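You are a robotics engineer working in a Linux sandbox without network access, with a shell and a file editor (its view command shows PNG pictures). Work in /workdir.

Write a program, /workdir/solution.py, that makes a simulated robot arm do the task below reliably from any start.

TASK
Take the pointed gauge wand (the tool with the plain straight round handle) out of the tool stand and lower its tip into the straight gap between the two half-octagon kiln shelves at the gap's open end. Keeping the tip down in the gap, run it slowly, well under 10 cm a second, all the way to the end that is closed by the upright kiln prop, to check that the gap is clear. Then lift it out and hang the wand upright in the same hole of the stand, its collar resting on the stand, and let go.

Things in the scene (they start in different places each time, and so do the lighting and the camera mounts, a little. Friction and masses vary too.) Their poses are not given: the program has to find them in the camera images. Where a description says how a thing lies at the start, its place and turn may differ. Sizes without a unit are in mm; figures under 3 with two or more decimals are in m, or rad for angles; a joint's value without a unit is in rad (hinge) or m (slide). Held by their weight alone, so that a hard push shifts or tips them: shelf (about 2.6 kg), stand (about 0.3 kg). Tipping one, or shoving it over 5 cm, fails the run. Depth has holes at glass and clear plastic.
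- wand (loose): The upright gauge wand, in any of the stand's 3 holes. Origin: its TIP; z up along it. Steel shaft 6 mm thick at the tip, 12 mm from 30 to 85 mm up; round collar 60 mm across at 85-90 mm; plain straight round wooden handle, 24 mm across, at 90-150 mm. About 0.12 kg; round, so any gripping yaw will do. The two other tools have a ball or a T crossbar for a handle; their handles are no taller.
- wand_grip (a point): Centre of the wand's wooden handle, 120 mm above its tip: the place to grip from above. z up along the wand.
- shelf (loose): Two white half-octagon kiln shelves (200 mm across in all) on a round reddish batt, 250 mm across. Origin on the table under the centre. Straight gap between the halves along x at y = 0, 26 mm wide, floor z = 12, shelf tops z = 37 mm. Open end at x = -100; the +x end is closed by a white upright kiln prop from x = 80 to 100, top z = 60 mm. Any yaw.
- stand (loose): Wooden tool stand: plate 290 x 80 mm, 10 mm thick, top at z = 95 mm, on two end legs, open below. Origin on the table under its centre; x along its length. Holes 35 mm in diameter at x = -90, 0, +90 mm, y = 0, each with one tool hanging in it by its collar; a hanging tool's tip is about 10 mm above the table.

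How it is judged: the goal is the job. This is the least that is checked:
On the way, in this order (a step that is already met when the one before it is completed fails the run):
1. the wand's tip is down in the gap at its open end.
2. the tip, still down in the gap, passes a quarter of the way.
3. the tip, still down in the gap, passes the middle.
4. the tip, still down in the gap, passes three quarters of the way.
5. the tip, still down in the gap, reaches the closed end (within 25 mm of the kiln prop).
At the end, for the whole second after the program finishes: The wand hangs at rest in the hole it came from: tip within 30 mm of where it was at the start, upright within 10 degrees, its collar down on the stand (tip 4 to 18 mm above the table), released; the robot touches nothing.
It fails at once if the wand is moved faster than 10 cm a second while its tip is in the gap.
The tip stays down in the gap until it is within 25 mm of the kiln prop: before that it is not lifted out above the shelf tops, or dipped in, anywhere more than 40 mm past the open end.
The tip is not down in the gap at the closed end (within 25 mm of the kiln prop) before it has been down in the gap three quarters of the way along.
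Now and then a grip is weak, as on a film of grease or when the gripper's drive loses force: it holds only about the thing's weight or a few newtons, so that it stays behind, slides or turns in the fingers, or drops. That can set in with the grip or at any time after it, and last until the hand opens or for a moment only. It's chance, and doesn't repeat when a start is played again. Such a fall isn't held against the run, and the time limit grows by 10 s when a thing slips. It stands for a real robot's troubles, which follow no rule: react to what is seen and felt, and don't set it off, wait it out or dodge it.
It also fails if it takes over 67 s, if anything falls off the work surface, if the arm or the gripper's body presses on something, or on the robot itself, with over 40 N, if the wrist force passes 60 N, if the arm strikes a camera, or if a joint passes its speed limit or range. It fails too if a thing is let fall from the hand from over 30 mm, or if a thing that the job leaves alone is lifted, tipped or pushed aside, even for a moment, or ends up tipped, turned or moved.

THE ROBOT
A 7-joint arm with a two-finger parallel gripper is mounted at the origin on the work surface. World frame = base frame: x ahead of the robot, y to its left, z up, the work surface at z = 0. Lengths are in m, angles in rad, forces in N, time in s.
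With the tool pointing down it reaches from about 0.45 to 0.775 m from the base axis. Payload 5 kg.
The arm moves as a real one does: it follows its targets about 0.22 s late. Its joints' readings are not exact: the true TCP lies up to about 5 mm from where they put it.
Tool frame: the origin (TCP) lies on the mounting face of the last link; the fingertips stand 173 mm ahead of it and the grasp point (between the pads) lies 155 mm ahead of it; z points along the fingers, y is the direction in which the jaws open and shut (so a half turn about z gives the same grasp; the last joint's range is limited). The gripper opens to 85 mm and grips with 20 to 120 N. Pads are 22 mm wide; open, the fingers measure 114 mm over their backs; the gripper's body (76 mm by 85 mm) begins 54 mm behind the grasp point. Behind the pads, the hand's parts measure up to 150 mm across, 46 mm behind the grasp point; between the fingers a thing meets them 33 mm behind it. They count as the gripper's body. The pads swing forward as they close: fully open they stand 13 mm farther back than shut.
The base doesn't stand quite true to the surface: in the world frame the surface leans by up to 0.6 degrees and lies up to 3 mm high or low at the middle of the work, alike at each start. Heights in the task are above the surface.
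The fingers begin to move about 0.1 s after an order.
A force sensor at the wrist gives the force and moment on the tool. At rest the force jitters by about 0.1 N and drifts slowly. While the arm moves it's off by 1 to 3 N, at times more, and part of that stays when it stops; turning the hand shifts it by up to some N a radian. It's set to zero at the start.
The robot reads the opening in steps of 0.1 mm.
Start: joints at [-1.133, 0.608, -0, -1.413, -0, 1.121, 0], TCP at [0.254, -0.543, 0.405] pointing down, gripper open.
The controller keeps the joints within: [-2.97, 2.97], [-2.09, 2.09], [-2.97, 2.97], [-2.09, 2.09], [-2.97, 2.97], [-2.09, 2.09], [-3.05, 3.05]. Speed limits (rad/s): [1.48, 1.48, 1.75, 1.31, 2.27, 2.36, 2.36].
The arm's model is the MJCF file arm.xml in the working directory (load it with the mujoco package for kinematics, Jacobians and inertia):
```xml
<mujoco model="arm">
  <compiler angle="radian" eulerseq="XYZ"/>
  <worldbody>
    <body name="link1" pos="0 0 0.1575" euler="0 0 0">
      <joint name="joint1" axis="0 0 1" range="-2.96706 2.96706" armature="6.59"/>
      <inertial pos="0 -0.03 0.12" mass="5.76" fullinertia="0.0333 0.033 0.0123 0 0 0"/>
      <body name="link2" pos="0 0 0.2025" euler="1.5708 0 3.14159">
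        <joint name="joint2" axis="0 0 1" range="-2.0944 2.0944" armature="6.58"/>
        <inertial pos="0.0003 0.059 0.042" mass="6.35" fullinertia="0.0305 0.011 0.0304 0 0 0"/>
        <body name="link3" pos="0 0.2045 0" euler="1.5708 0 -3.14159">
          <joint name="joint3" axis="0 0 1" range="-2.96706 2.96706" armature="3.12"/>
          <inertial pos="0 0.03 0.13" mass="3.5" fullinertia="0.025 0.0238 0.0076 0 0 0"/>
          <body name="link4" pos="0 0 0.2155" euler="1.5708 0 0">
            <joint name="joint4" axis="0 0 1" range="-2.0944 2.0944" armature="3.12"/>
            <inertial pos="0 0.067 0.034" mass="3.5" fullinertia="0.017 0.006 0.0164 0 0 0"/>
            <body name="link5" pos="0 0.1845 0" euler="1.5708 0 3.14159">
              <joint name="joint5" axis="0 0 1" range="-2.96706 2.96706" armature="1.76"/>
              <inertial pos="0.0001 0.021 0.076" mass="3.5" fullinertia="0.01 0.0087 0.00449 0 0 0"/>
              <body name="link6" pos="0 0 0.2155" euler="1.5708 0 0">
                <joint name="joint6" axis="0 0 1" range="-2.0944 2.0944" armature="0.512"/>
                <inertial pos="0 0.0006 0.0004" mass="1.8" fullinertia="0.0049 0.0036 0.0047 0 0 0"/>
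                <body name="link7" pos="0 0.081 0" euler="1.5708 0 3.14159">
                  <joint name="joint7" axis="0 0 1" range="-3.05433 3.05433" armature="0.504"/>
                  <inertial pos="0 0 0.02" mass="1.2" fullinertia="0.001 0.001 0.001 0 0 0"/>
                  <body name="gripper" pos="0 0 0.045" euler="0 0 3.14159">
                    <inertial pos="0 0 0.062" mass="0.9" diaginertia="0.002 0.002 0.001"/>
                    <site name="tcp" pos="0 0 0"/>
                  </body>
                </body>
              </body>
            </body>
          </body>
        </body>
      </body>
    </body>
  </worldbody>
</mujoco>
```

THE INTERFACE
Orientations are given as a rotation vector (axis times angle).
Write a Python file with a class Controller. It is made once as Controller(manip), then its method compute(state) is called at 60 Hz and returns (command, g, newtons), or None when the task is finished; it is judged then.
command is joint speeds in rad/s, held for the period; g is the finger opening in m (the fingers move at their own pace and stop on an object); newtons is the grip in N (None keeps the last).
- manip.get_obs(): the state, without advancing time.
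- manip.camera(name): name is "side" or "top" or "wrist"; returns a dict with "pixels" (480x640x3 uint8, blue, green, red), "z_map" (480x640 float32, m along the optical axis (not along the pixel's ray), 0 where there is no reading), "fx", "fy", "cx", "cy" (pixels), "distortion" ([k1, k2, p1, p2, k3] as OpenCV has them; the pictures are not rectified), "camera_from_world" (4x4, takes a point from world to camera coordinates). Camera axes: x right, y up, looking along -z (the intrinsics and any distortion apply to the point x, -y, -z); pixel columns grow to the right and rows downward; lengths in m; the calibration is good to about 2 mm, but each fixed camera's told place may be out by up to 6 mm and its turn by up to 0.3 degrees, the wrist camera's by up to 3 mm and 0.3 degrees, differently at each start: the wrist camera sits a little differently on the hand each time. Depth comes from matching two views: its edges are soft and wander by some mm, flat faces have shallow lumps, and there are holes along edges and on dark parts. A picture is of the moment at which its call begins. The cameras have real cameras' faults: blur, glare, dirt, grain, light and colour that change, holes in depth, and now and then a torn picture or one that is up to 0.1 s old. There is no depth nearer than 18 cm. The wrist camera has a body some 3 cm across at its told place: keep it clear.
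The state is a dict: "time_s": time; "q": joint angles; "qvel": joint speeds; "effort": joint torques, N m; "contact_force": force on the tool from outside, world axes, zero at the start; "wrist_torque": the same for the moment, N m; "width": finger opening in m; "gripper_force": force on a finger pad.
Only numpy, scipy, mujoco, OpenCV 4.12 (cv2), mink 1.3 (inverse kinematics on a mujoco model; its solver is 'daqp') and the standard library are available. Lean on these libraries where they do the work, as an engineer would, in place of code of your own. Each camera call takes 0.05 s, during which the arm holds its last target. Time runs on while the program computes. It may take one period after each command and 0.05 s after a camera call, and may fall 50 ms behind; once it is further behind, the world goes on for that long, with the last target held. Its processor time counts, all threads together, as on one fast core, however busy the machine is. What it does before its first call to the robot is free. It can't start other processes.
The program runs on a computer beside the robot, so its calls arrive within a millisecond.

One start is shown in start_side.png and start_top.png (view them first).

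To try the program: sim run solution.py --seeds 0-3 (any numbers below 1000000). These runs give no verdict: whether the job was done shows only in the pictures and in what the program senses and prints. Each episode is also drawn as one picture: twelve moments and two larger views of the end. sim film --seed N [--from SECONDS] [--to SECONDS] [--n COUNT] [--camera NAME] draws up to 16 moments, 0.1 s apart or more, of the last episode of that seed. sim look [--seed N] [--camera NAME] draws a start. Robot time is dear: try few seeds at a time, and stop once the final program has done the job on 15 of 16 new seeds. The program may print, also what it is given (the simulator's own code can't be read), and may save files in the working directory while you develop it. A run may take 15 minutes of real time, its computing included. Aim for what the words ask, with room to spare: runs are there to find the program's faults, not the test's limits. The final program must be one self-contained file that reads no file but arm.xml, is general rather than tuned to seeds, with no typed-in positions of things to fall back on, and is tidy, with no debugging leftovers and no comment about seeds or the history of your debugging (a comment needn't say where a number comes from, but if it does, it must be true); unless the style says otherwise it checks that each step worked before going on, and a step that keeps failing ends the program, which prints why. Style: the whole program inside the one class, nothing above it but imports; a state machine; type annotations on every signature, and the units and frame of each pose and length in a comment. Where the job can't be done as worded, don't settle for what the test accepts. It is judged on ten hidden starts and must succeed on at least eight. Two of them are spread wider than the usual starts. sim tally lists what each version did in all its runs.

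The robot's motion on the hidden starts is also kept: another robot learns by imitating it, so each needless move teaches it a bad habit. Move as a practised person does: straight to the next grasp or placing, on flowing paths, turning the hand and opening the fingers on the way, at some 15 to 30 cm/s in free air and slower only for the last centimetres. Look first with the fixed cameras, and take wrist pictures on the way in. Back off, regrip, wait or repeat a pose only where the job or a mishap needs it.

View /workdir/start_side.png

View /workdir/start_top.png

```bash
cd /workdir; ls -la; sim --help; sim run --help; sim look --help; sim film --help; nproc; python -V
```

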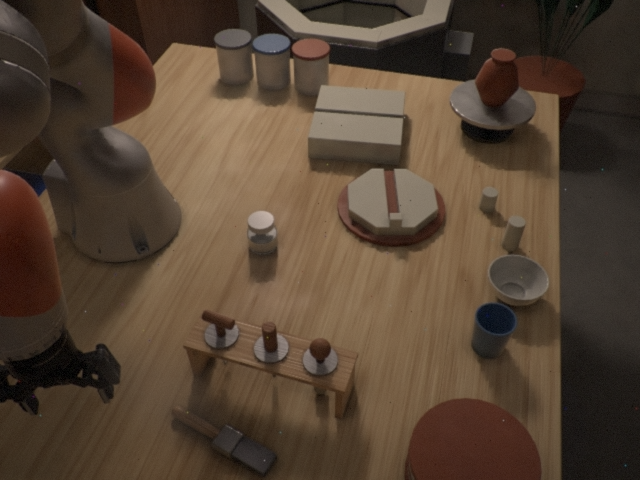

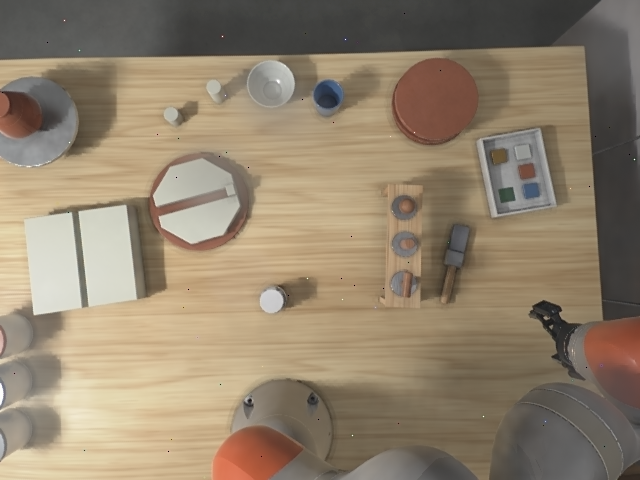

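```text
total 696
drwxr-xr-x  3 agent agent   4096 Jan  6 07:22 .
drwxr-xr-x 23 root  root    4096 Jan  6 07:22 ..
-rw-r--r--  1 agent agent   2242 Jan  1  1970 arm.xml
drwxr-xr-x  2 agent agent   4096 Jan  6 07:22 pics
-rw-r--r--  1 agent agent 393312 Jan  1  1970 start_side.png
-rw-r--r--  1 agent agent 297996 Jan  1  1970 start_top.png
usage: sim [-h] {run,look,film,tally} ...

positional arguments:
  {run,look,film,tally}

options:
  -h, --help            show this help message and exit
usage: sim run [-h] [--seeds SEEDS] [--film] program

positional arguments:
  program

options:
  -h, --help     show this help message and exit
  --seeds SEEDS
  --film
usage: sim look [-h] [--seed SEED] [--camera CAMERA]

options:
  -h, --help       show this help message and exit
  --seed SEED
  --camera CAMERA
usage: sim film [-h] [--seed SEED] [--from START] [--to STOP] [--n N]
                [--camera CAMERA]

options:
  -h, --help       show this help message and exit
  --seed SEED
  --from START
  --to STOP
  --n N
  --camera CAMERA
4
Python 3.13.15
```

```bash
cd /workdir; for s in 1 2 3 4 5 6; do sim look --seed $s --camera top; done; sim look --seed 1 --camera wrist; sim look --seed 1; ls pics; sim tally
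```

```text
picture: /workdir/pics/look_1.png
picture: /workdir/pics/look_2.png
picture: /workdir/pics/look_3.png
picture: /workdir/pics/look_4.png
picture: /workdir/pics/look_5.png
picture: /workdir/pics/look_6.png
picture: /workdir/pics/look_7.png
picture: /workdir/pics/look_8.png
look_1.png
look_2.png
look_3.png
look_4.png
look_5.png
look_6.png
look_7.png
look_8.png
no runs yet
```

```bash
cd /workdir; python -c "
import cv2,numpy as np
I=[cv2.imread(f'pics/look_{i}.png') for i in range(1,9)]
print([i.shape for i in I])
I=[cv2.resize(i,(640,480)) for i in I]
cv2.imwrite('m.png',np.vstack([np.hstack(I[0:3]),np.hstack(I[3:6]),np.hstack(I[6:8]+[I[0]*0])]))"
```

View /workdir/m.png

```text
[(480, 640, 3), (480, 640, 3), (480, 640, 3), (480, 640, 3), (480, 640, 3), (480, 640, 3), (480, 640, 3), (480, 640, 3)]
```

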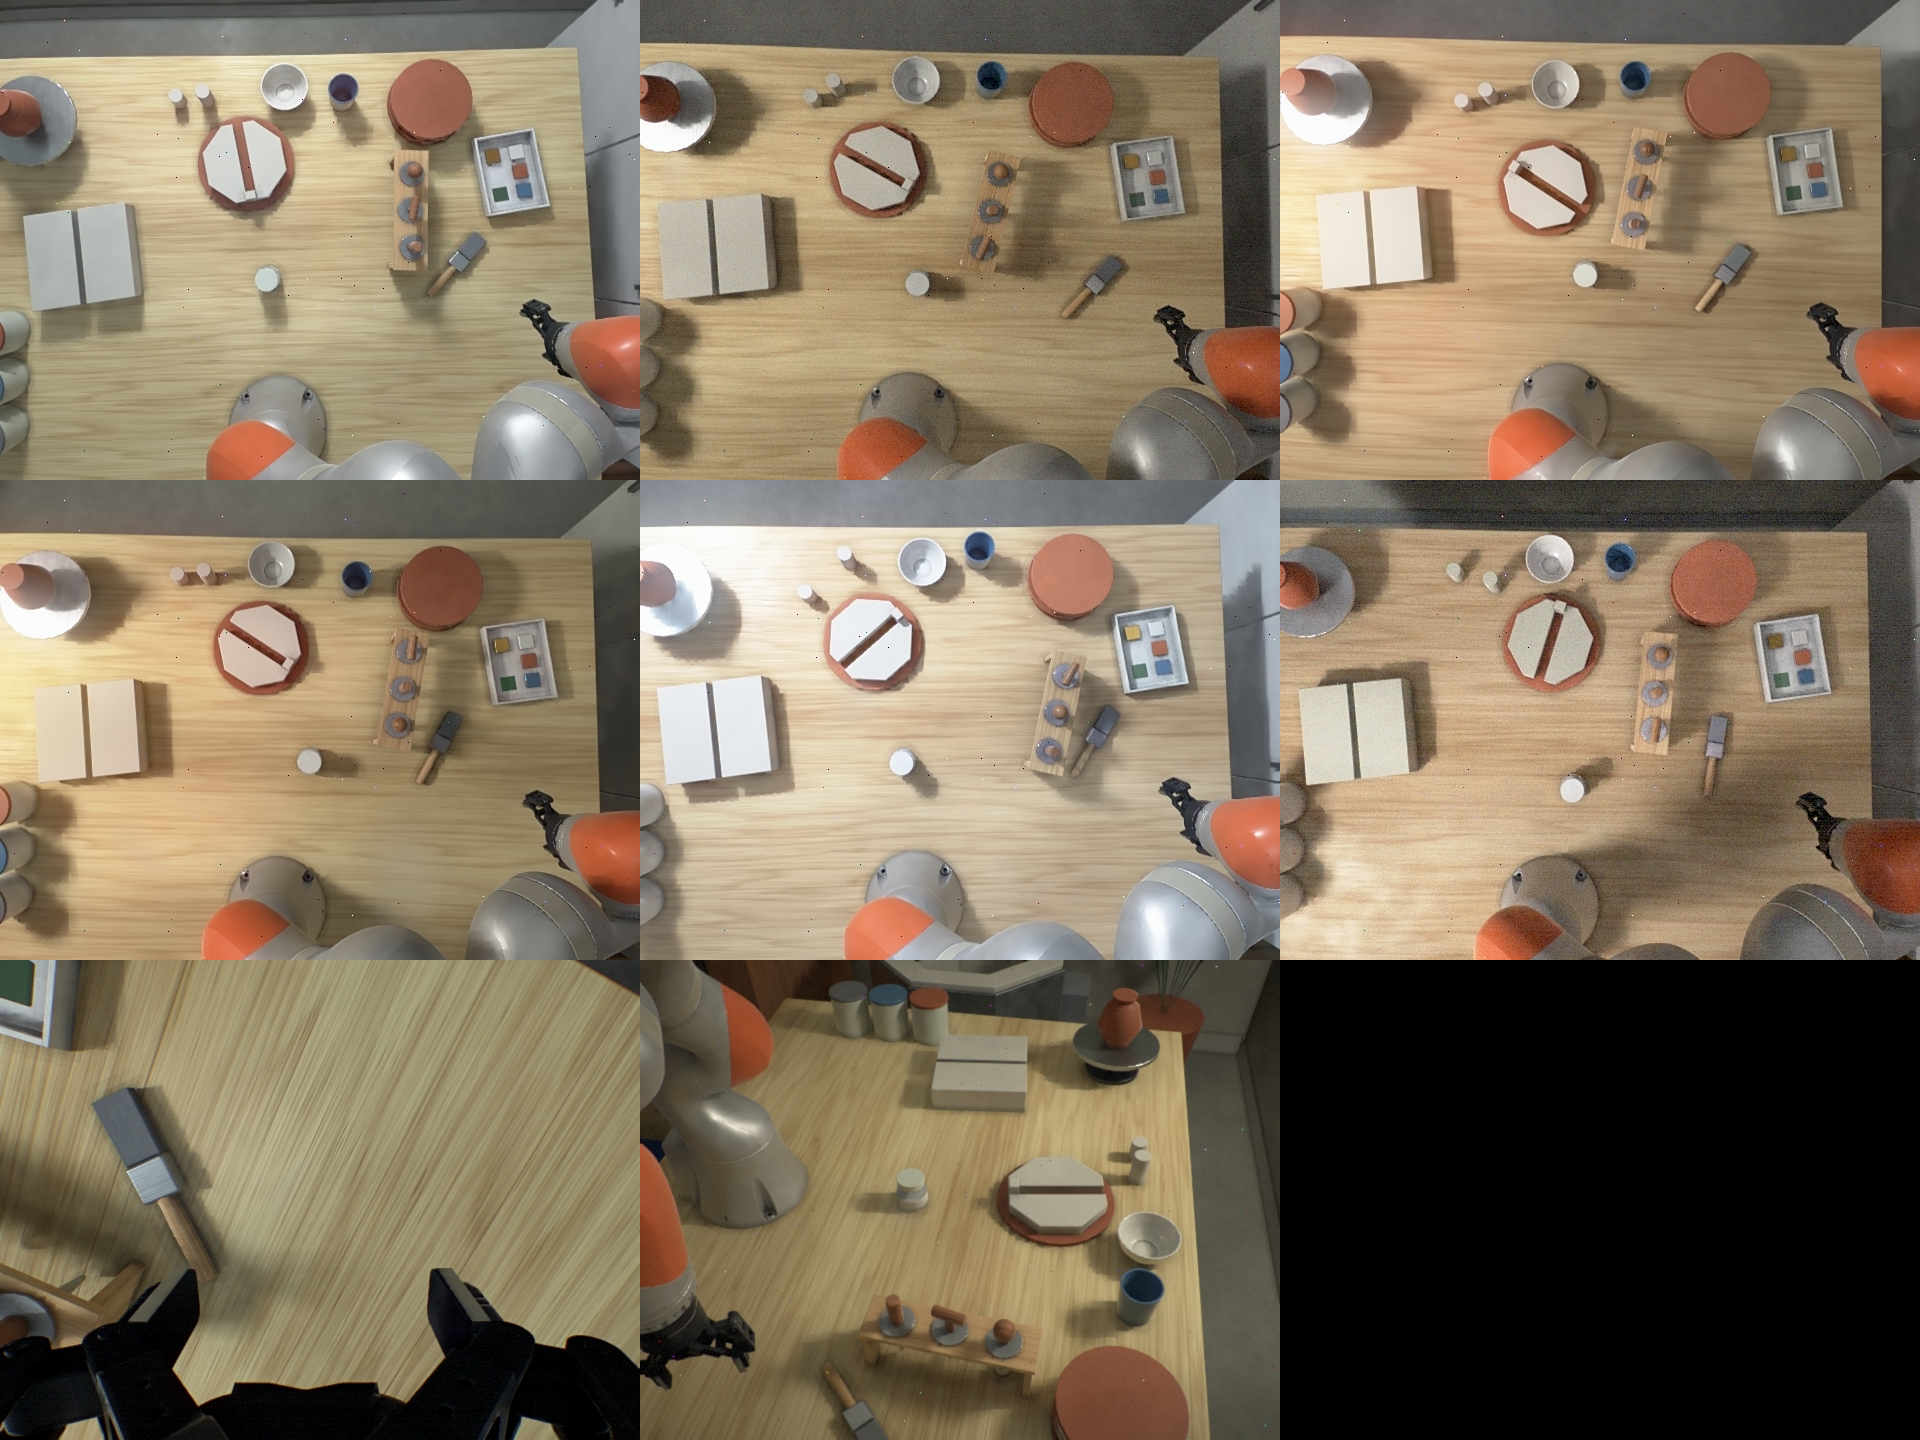

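```bash
cd /workdir; mkdir -p data; cat > grab.py <<'E'
import pickle, time, glob
class Controller:
    def __init__(s, m):
        d={'obs':m.get_obs()}
        for n in ['top','side','wrist']:
            d[n]=[m.camera(n) for _ in range(2)]
        k=len(glob.glob('data/start_*.pkl'))
        pickle.dump(d,open(f'data/start_{time.time():.3f}.pkl','wb'))
        print(d['obs'])
    def compute(s,st): return None
E
time sim run grab.py --seeds 0-7; ls data
```

```text
seed 0: ran (1.6 s)
  peaks (forces smoothed over 0.04 s; joint_speed as a share of its limit): {'wrist_N': 0.03, 'joint_speed': 0.0}
  printed:
    {'time_s': 0.0, 'q': array([-1.13300259e+00,  6.07798668e-01,  4.84956256e-06, -1.41319868e+00,
            1.49649859e-07,  1.12059478e+00,  4.88235845e-06]), 'qvel': array([-1.54156430e-03, -4.73716172e-04, -1.27151979e-03, -5.71153449e-05,
            1.45693114e-04,  1.80873531e-03,  3.25109807e-04]), 'effort': array([ 8.24245825e-02, -5.78075816e+01, -3.78425160e-01,  2.39886406e+01,
           -6.36099772e-01, -6.91975041e-03,  2.40567378e-02]), 'contact_force': array([0., 0., 0.]), 'wrist_torque': array([-0.00145594, -0.00094176, -0.00218997]), 'gripper_force': 0.0, 'width': 0.085426}
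seed 1: ran (1.6 s)
  peaks (forces smoothed over 0.04 s; joint_speed as a share of its limit): {'wrist_N': 0.03, 'joint_speed': 0.0}
  printed:
    {'time_s': 0.0, 'q': array([-1.13299945e+00,  6.07801547e-01,  4.68780698e-07, -1.41320181e+00,
            1.03702038e-06,  1.12060308e+00, -1.32659355e-06]), 'qvel': array([-1.31886153e-03,  9.18691275e-05,  1.63407039e-03,  1.26038332e-03,
            3.36862673e-04,  6.52734070e-04,  7.61425127e-04]), 'effort': array([ 8.59304199e-02, -5.77814949e+01, -3.65884304e-01,  2.40196940e+01,
           -6.12862017e-01,  3.09939283e-03,  2.36482893e-02]), 'contact_force': array([0., 0., 0.]), 'wrist_torque': array([ 0.00216108, -0.00494446,  0.00146287]), 'gripper_force': 0.0, 'width': 0.085426}
seed 2: ran (1.6 s)
  peaks (forces smoothed over 0.04 s; joint_speed as a share of its limit): {'wrist_N': 0.03, 'joint_speed': 0.0}
  printed:
    {'time_s': 0.0, 'q': array([-1.13299522e+00,  6.07801654e-01,  2.48911925e-06, -1.41319898e+00,
           -2.38060735e-06,  1.12060560e+00,  7.66875745e-07]), 'qvel': array([ 0.00093074,  0.00069951,  0.00090243, -0.00116739,  0.00014886,
           -0.00012434,  0.00029066]), 'effort': array([ 8.19539674e-02, -5.78054396e+01, -4.04873028e-01,  2.39883561e+01,
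           -6.28953026e-01, -5.14927918e-03, -4.16021691e-03]), 'contact_force': array([0., 0., 0.]), 'wrist_torque': array([ 0.00054426,  0.00283945, -0.00154647]), 'gripper_force': 0.0, 'width': 0.085426}
seed 3: ran (1.6 s)
  peaks (forces smoothed over 0.04 s; joint_speed as a share of its limit): {'wrist_N': 0.03, 'joint_speed': 0.0}
  printed:
    {'time_s': 0.0, 'q': array([-1.13299827e+00,  6.07801089e-01, -6.48363751e-07, -1.41319933e+00,
            5.26483818e-06,  1.12060143e+00,  1.75740794e-06]), 'qvel': array([ 1.35784909e-04,  1.00007702e-03, -3.10786741e-04, -8.12800514e-04,
           -5.88976667e-04, -1.42990911e-03,  9.20550975e-05]), 'effort': array([ 1.08438828e-01, -5.77942996e+01, -3.91253419e-01,  2.39645322e+01,
           -6.29631234e-01,  9.99213058e-03,  2.90927075e-02]), 'contact_force': array([0., 0., 0.]), 'wrist_torque': array([-0.00143829, -0.00199949, -0.00305757]), 'gripper_force': 0.0, 'width': 0.085426}
seed 4: ran (1.6 s)
  peaks (forces smoothed over 0.04 s; joint_speed as a share of its limit): {'wrist_N': 0.03, 'joint_speed': 0.0}
  printed:
    {'time_s': 0.0, 'q': array([-1.13299871e+00,  6.07801679e-01,  1.60207784e-06, -1.41319681e+00,
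            1.69228818e-06,  1.12060122e+00, -5.05932830e-06]), 'qvel': array([-4.58945150e-04, -5.19282290e-04, -7.09412695e-04,  3.02060549e-04,
           -4.88088391e-06, -8.08338540e-04,  8.81064281e-05]), 'effort': array([ 9.13156540e-02, -5.78265517e+01, -4.00786367e-01,  2.39931401e+01,
           -6.41498424e-01,  2.91934086e-02, -1.04797311e-02]), 'contact_force': array([0., 0., 0.]), 'wrist_torque': array([ 0.00567918, -0.00407902,  0.00609879]), 'gripper_force': 0.0, 'width': 0.085426}
seed 5: ran (1.6 s)
  peaks (forces smoothed over 0.04 s; joint_speed as a share of its limit): {'wrist_N': 0.03, 'joint_speed': 0.0}
  printed:
    {'time_s': 0.0, 'q': array([-1.13299803e+00,  6.07798348e-01,  7.85279452e-07, -1.41320412e+00,
            2.28902264e-06,  1.12059727e+00, -6.01074929e-06]), 'qvel': array([-7.65602106e-04, -1.19297150e-03,  4.52871883e-04, -8.08562499e-05,
            8.23181416e-05, -2.42405459e-03, -7.94876999e-04]), 'effort': array([ 1.02196376e-01, -5.78328877e+01, -3.76877439e-01,  2.39525247e+01,
           -6.46205842e-01, -1.16278836e-02,  3.47023498e-02]), 'contact_force': array([0., 0., 0.]), 'wrist_torque': array([-0.00047996,  0.00128469,  0.00205937]), 'gripper_force': 0.0, 'width': 0.085426}
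seed 6: ran (1.6 s)
  peaks (forces smoothed over 0.04 s; joint_speed as a share of its limit): {'wrist_N': 0.03, 'joint_speed': 0.0}
  printed:
    {'time_s': 0.0, 'q': array([-1.13300287e+00,  6.07797832e-01,  6.71818575e-07, -1.41320068e+00,
           -3.42454868e-06,  1.12060506e+00, -5.75701524e-07]), 'qvel': array([ 8.17786509e-05, -6.38504926e-04, -4.96234058e-04,  4.14708959e-04,
           -2.79007830e-04, -9.01383774e-04,  2.32331592e-04]), 'effort': array([ 1.13438492e-01, -5.77828467e+01, -3.77311865e-01,  2.39933203e+01,
           -6.57732916e-01,  8.22244601e-03,  5.43502256e-03]), 'contact_force': array([0., 0., 0.]), 'wrist_torque': array([0.00249852, 0.00090924, 0.00115883]), 'gripper_force': 0.0, 'width': 0.085426}
seed 7: ran (1.6 s)
  peaks (forces smoothed over 0.04 s; joint_speed as a share of its limit): {'wrist_N': 0.03, 'joint_speed': 0.0}
  printed:
    {'time_s': 0.0, 'q': array([-1.13300172e+00,  6.07801786e-01,  2.50890422e-09, -1.41320533e+00,
            1.71761101e-06,  1.12059829e+00, -7.40818912e-07]), 'qvel': array([ 5.03211045e-05,  2.90695329e-04,  1.23954122e-03, -9.29925381e-04,
           -2.77715683e-05,  9.25396755e-05, -4.82201099e-04]), 'effort': array([ 1.35952025e-01, -5.78235283e+01, -4.20698171e-01,  2.40174609e+01,
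           -6.43416470e-01, -3.49656754e-02,  2.59740594e-02]), 'contact_force': array([0., 0., 0.]), 'wrist_torque': array([-0.00304988,  0.00204246,  0.00553314]), 'gripper_force': 0.0, 'width': 0.085426}
8 run
start_1799220209.490.pkl
start_1799220209.965.pkl
start_1799220210.283.pkl
start_1799220212.205.pkl
start_1799220220.522.pkl
start_1799220220.656.pkl
start_1799220220.777.pkl
start_1799220225.459.pkl

real	0m27.033s
user	0m0.043s
sys	0m0.025s
```

```bash
cd /workdir; cat > lib.py <<'E'
import pickle,glob,cv2,numpy as np,mujoco
np.set_printoptions(precision=4,suppress=True,linewidth=160)
def cloud(c):
    K=np.array([[c['fx'],0,c['cx']],[0,c['fy'],c['cy']],[0,0,1]])
    u,v=np.meshgrid(np.arange(640.),np.arange(480.))
    r=cv2.undistortPoints(np.stack([u,v],-1).reshape(-1,1,2),K,np.array(c['distortion'])).reshape(480,640,2)
    z=c['z_map']
    p=np.stack([r[...,0]*z,-r[...,1]*z,-z],-1)
    T=np.linalg.inv(c['camera_from_world'])
    return p@T[:3,:3].T+T[:3,3], z>0
def hv(c,lo=-.01,hi=.18):
    P,ok=cloud(c)
    h=cv2.applyColorMap(np.clip((P[...,2]-lo)/(hi-lo)*255,0,255).astype(np.uint8),cv2.COLORMAP_TURBO); h[~ok]=0
    return h
E
python -c "
from lib import *
F=sorted(glob.glob('data/start*'))
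m=mujoco.MjModel.from_xml_path('arm.xml');dd=mujoco.MjData(m)
for f in F[:3]:
  d=pickle.load(open(f,'rb'))
  dd.qpos[:]=d['obs']['q'];mujoco.mj_kinematics(m,dd)
  T=np.eye(4);T[:3,:3]=dd.site_xmat[0].reshape(3,3);T[:3,3]=dd.site_xpos[0]
  for n in ['top','side','wrist']:
    c=d[n][0];print(n,[c[k] for k in ['fx','fy','cx','cy','distortion']]);print(np.linalg.inv(c['camera_from_world']))
  print(T);print(np.linalg.inv(T)@np.linalg.inv(c['camera_from_world']))
d=pickle.load(open(F[0],'rb'))
cv2.imwrite('m.png',np.vstack([np.hstack([d[n][0]['pixels'] for n in ['top','side','wrist']]),np.hstack([hv(d[n][0]) for n in ['top','side','wrist']]),np.hstack([hv(d[n][1],-.02,.02) for n in ['top','side','wrist']])]))
"
```

View /workdir/m.png

```text
top [485.0, 485.0, 310.5, 219.0, array([ 0.16, -0.22,  0.  ,  0.  ,  0.  ])]
[[ 0.0147  0.9976 -0.0671  0.4292]
 [-0.9997  0.0159  0.0163 -0.0769]
 [ 0.0173  0.0668  0.9976  1.2662]
 [ 0.      0.      0.      1.    ]]
side [609.3333333333333, 609.3333333333333, 327.23333333333335, 253.1, array([-0.0038,  0.    ,  0.    ,  0.    ,  0.    ])]
[[ 0.9783 -0.1609  0.1303  0.6677]
 [ 0.207   0.7388 -0.6414 -0.8371]
 [ 0.0069  0.6544  0.7561  0.9651]
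 [ 0.      0.      0.      1.    ]]
wrist [386.78, 386.3, 323.41, 243.35, array([-0.0549,  0.065 ,  0.0004,  0.0004, -0.0209])]
[[-0.9054  0.4088  0.1149  0.2805]
 [-0.4246 -0.8712 -0.2462 -0.6058]
 [-0.0005 -0.2717  0.9624  0.3738]
 [ 0.      0.      0.      1.    ]]
[[ 0.424  -0.9057 -0.      0.2544]
 [-0.9057 -0.424   0.     -0.5434]
 [-0.     -0.     -1.      0.4047]
 [ 0.      0.      0.      1.    ]]
[[ 0.0007  0.9624  0.2717  0.0676]
 [ 1.     -0.0009  0.0003  0.0027]
 [ 0.0005  0.2717 -0.9624  0.0309]
 [ 0.      0.      0.      1.    ]]
top [485.0, 485.0, 310.5, 219.0, array([ 0.16, -0.22,  0.  ,  0.  ,  0.  ])]
[[ 0.0233  0.999  -0.0368  0.4422]
 [-0.9996  0.0227 -0.0184 -0.0937]
 [-0.0175  0.0372  0.9992  1.2669]
 [ 0.      0.      0.      1.    ]]
side [609.3333333333333, 609.3333333333333, 327.23333333333335, 253.1, array([-0.0038,  0.    ,  0.    ,  0.    ,  0.    ])]
[[ 0.9771 -0.1587  0.1419  0.6512]
 [ 0.2129  0.7218 -0.6586 -0.8312]
 [ 0.0021  0.6737  0.739   0.9298]
 [ 0.      0.      0.      1.    ]]
wrist [386.78, 386.3, 323.41, 243.35, array([-0.0549,  0.065 ,  0.0004,  0.0004, -0.0209])]
[[-0.9054  0.4088  0.1149  0.2805]
 [-0.4246 -0.8712 -0.2462 -0.6058]
 [-0.0005 -0.2717  0.9624  0.3738]
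 [ 0.      0.      0.      1.    ]]
[[ 0.4239 -0.9057  0.      0.2544]
 [-0.9057 -0.4239  0.     -0.5434]
 [-0.     -0.     -1.      0.4047]
 [ 0.      0.      0.      1.    ]]
[[ 0.0008  0.9624  0.2717  0.0676]
 [ 1.     -0.0009  0.0003  0.0027]
 [ 0.0005  0.2717 -0.9624  0.0309]
 [ 0.      0.      0.      1.    ]]
top [485.0, 485.0, 310.5, 219.0, array([ 0.16, -0.22,  0.  ,  0.  ,  0.  ])]
[[-0.0202  0.9972 -0.0716  0.4177]
 [-0.9997 -0.0209 -0.009  -0.0938]
 [-0.0105  0.0714  0.9974  1.2608]
 [ 0.      0.      0.      1.    ]]
side [609.3333333333333, 609.3333333333333, 327.23333333333335, 253.1, array([-0.0038,  0.    ,  0.    ,  0.    ,  0.    ])]
[[ 0.9815 -0.1243  0.1457  0.6713]
 [ 0.1901  0.7265 -0.6604 -0.8409]
 [-0.0237  0.6758  0.7367  0.9433]
 [ 0.      0.      0.      1.    ]]
wrist [386.78, 386.3, 323.41, 243.35, array([-0.0549,  0.065 ,  0.0004,  0.0004, -0.0209])]
[[-0.9054  0.4088  0.1149  0.2805]
 [-0.4246 -0.8712 -0.2462 -0.6058]
 [-0.0005 -0.2717  0.9624  0.3738]
 [ 0.      0.      0.      1.    ]]
[[ 0.4239 -0.9057 -0.      0.2544]
 [-0.9057 -0.4239  0.     -0.5434]
 [-0.     -0.     -1.      0.4047]
 [ 0.      0.      0.      1.    ]]
[[ 0.0008  0.9624  0.2717  0.0676]
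 [ 1.     -0.0009  0.0003  0.0027]
 [ 0.0005  0.2717 -0.9624  0.0309]
 [ 0.      0.      0.      1.    ]]
```

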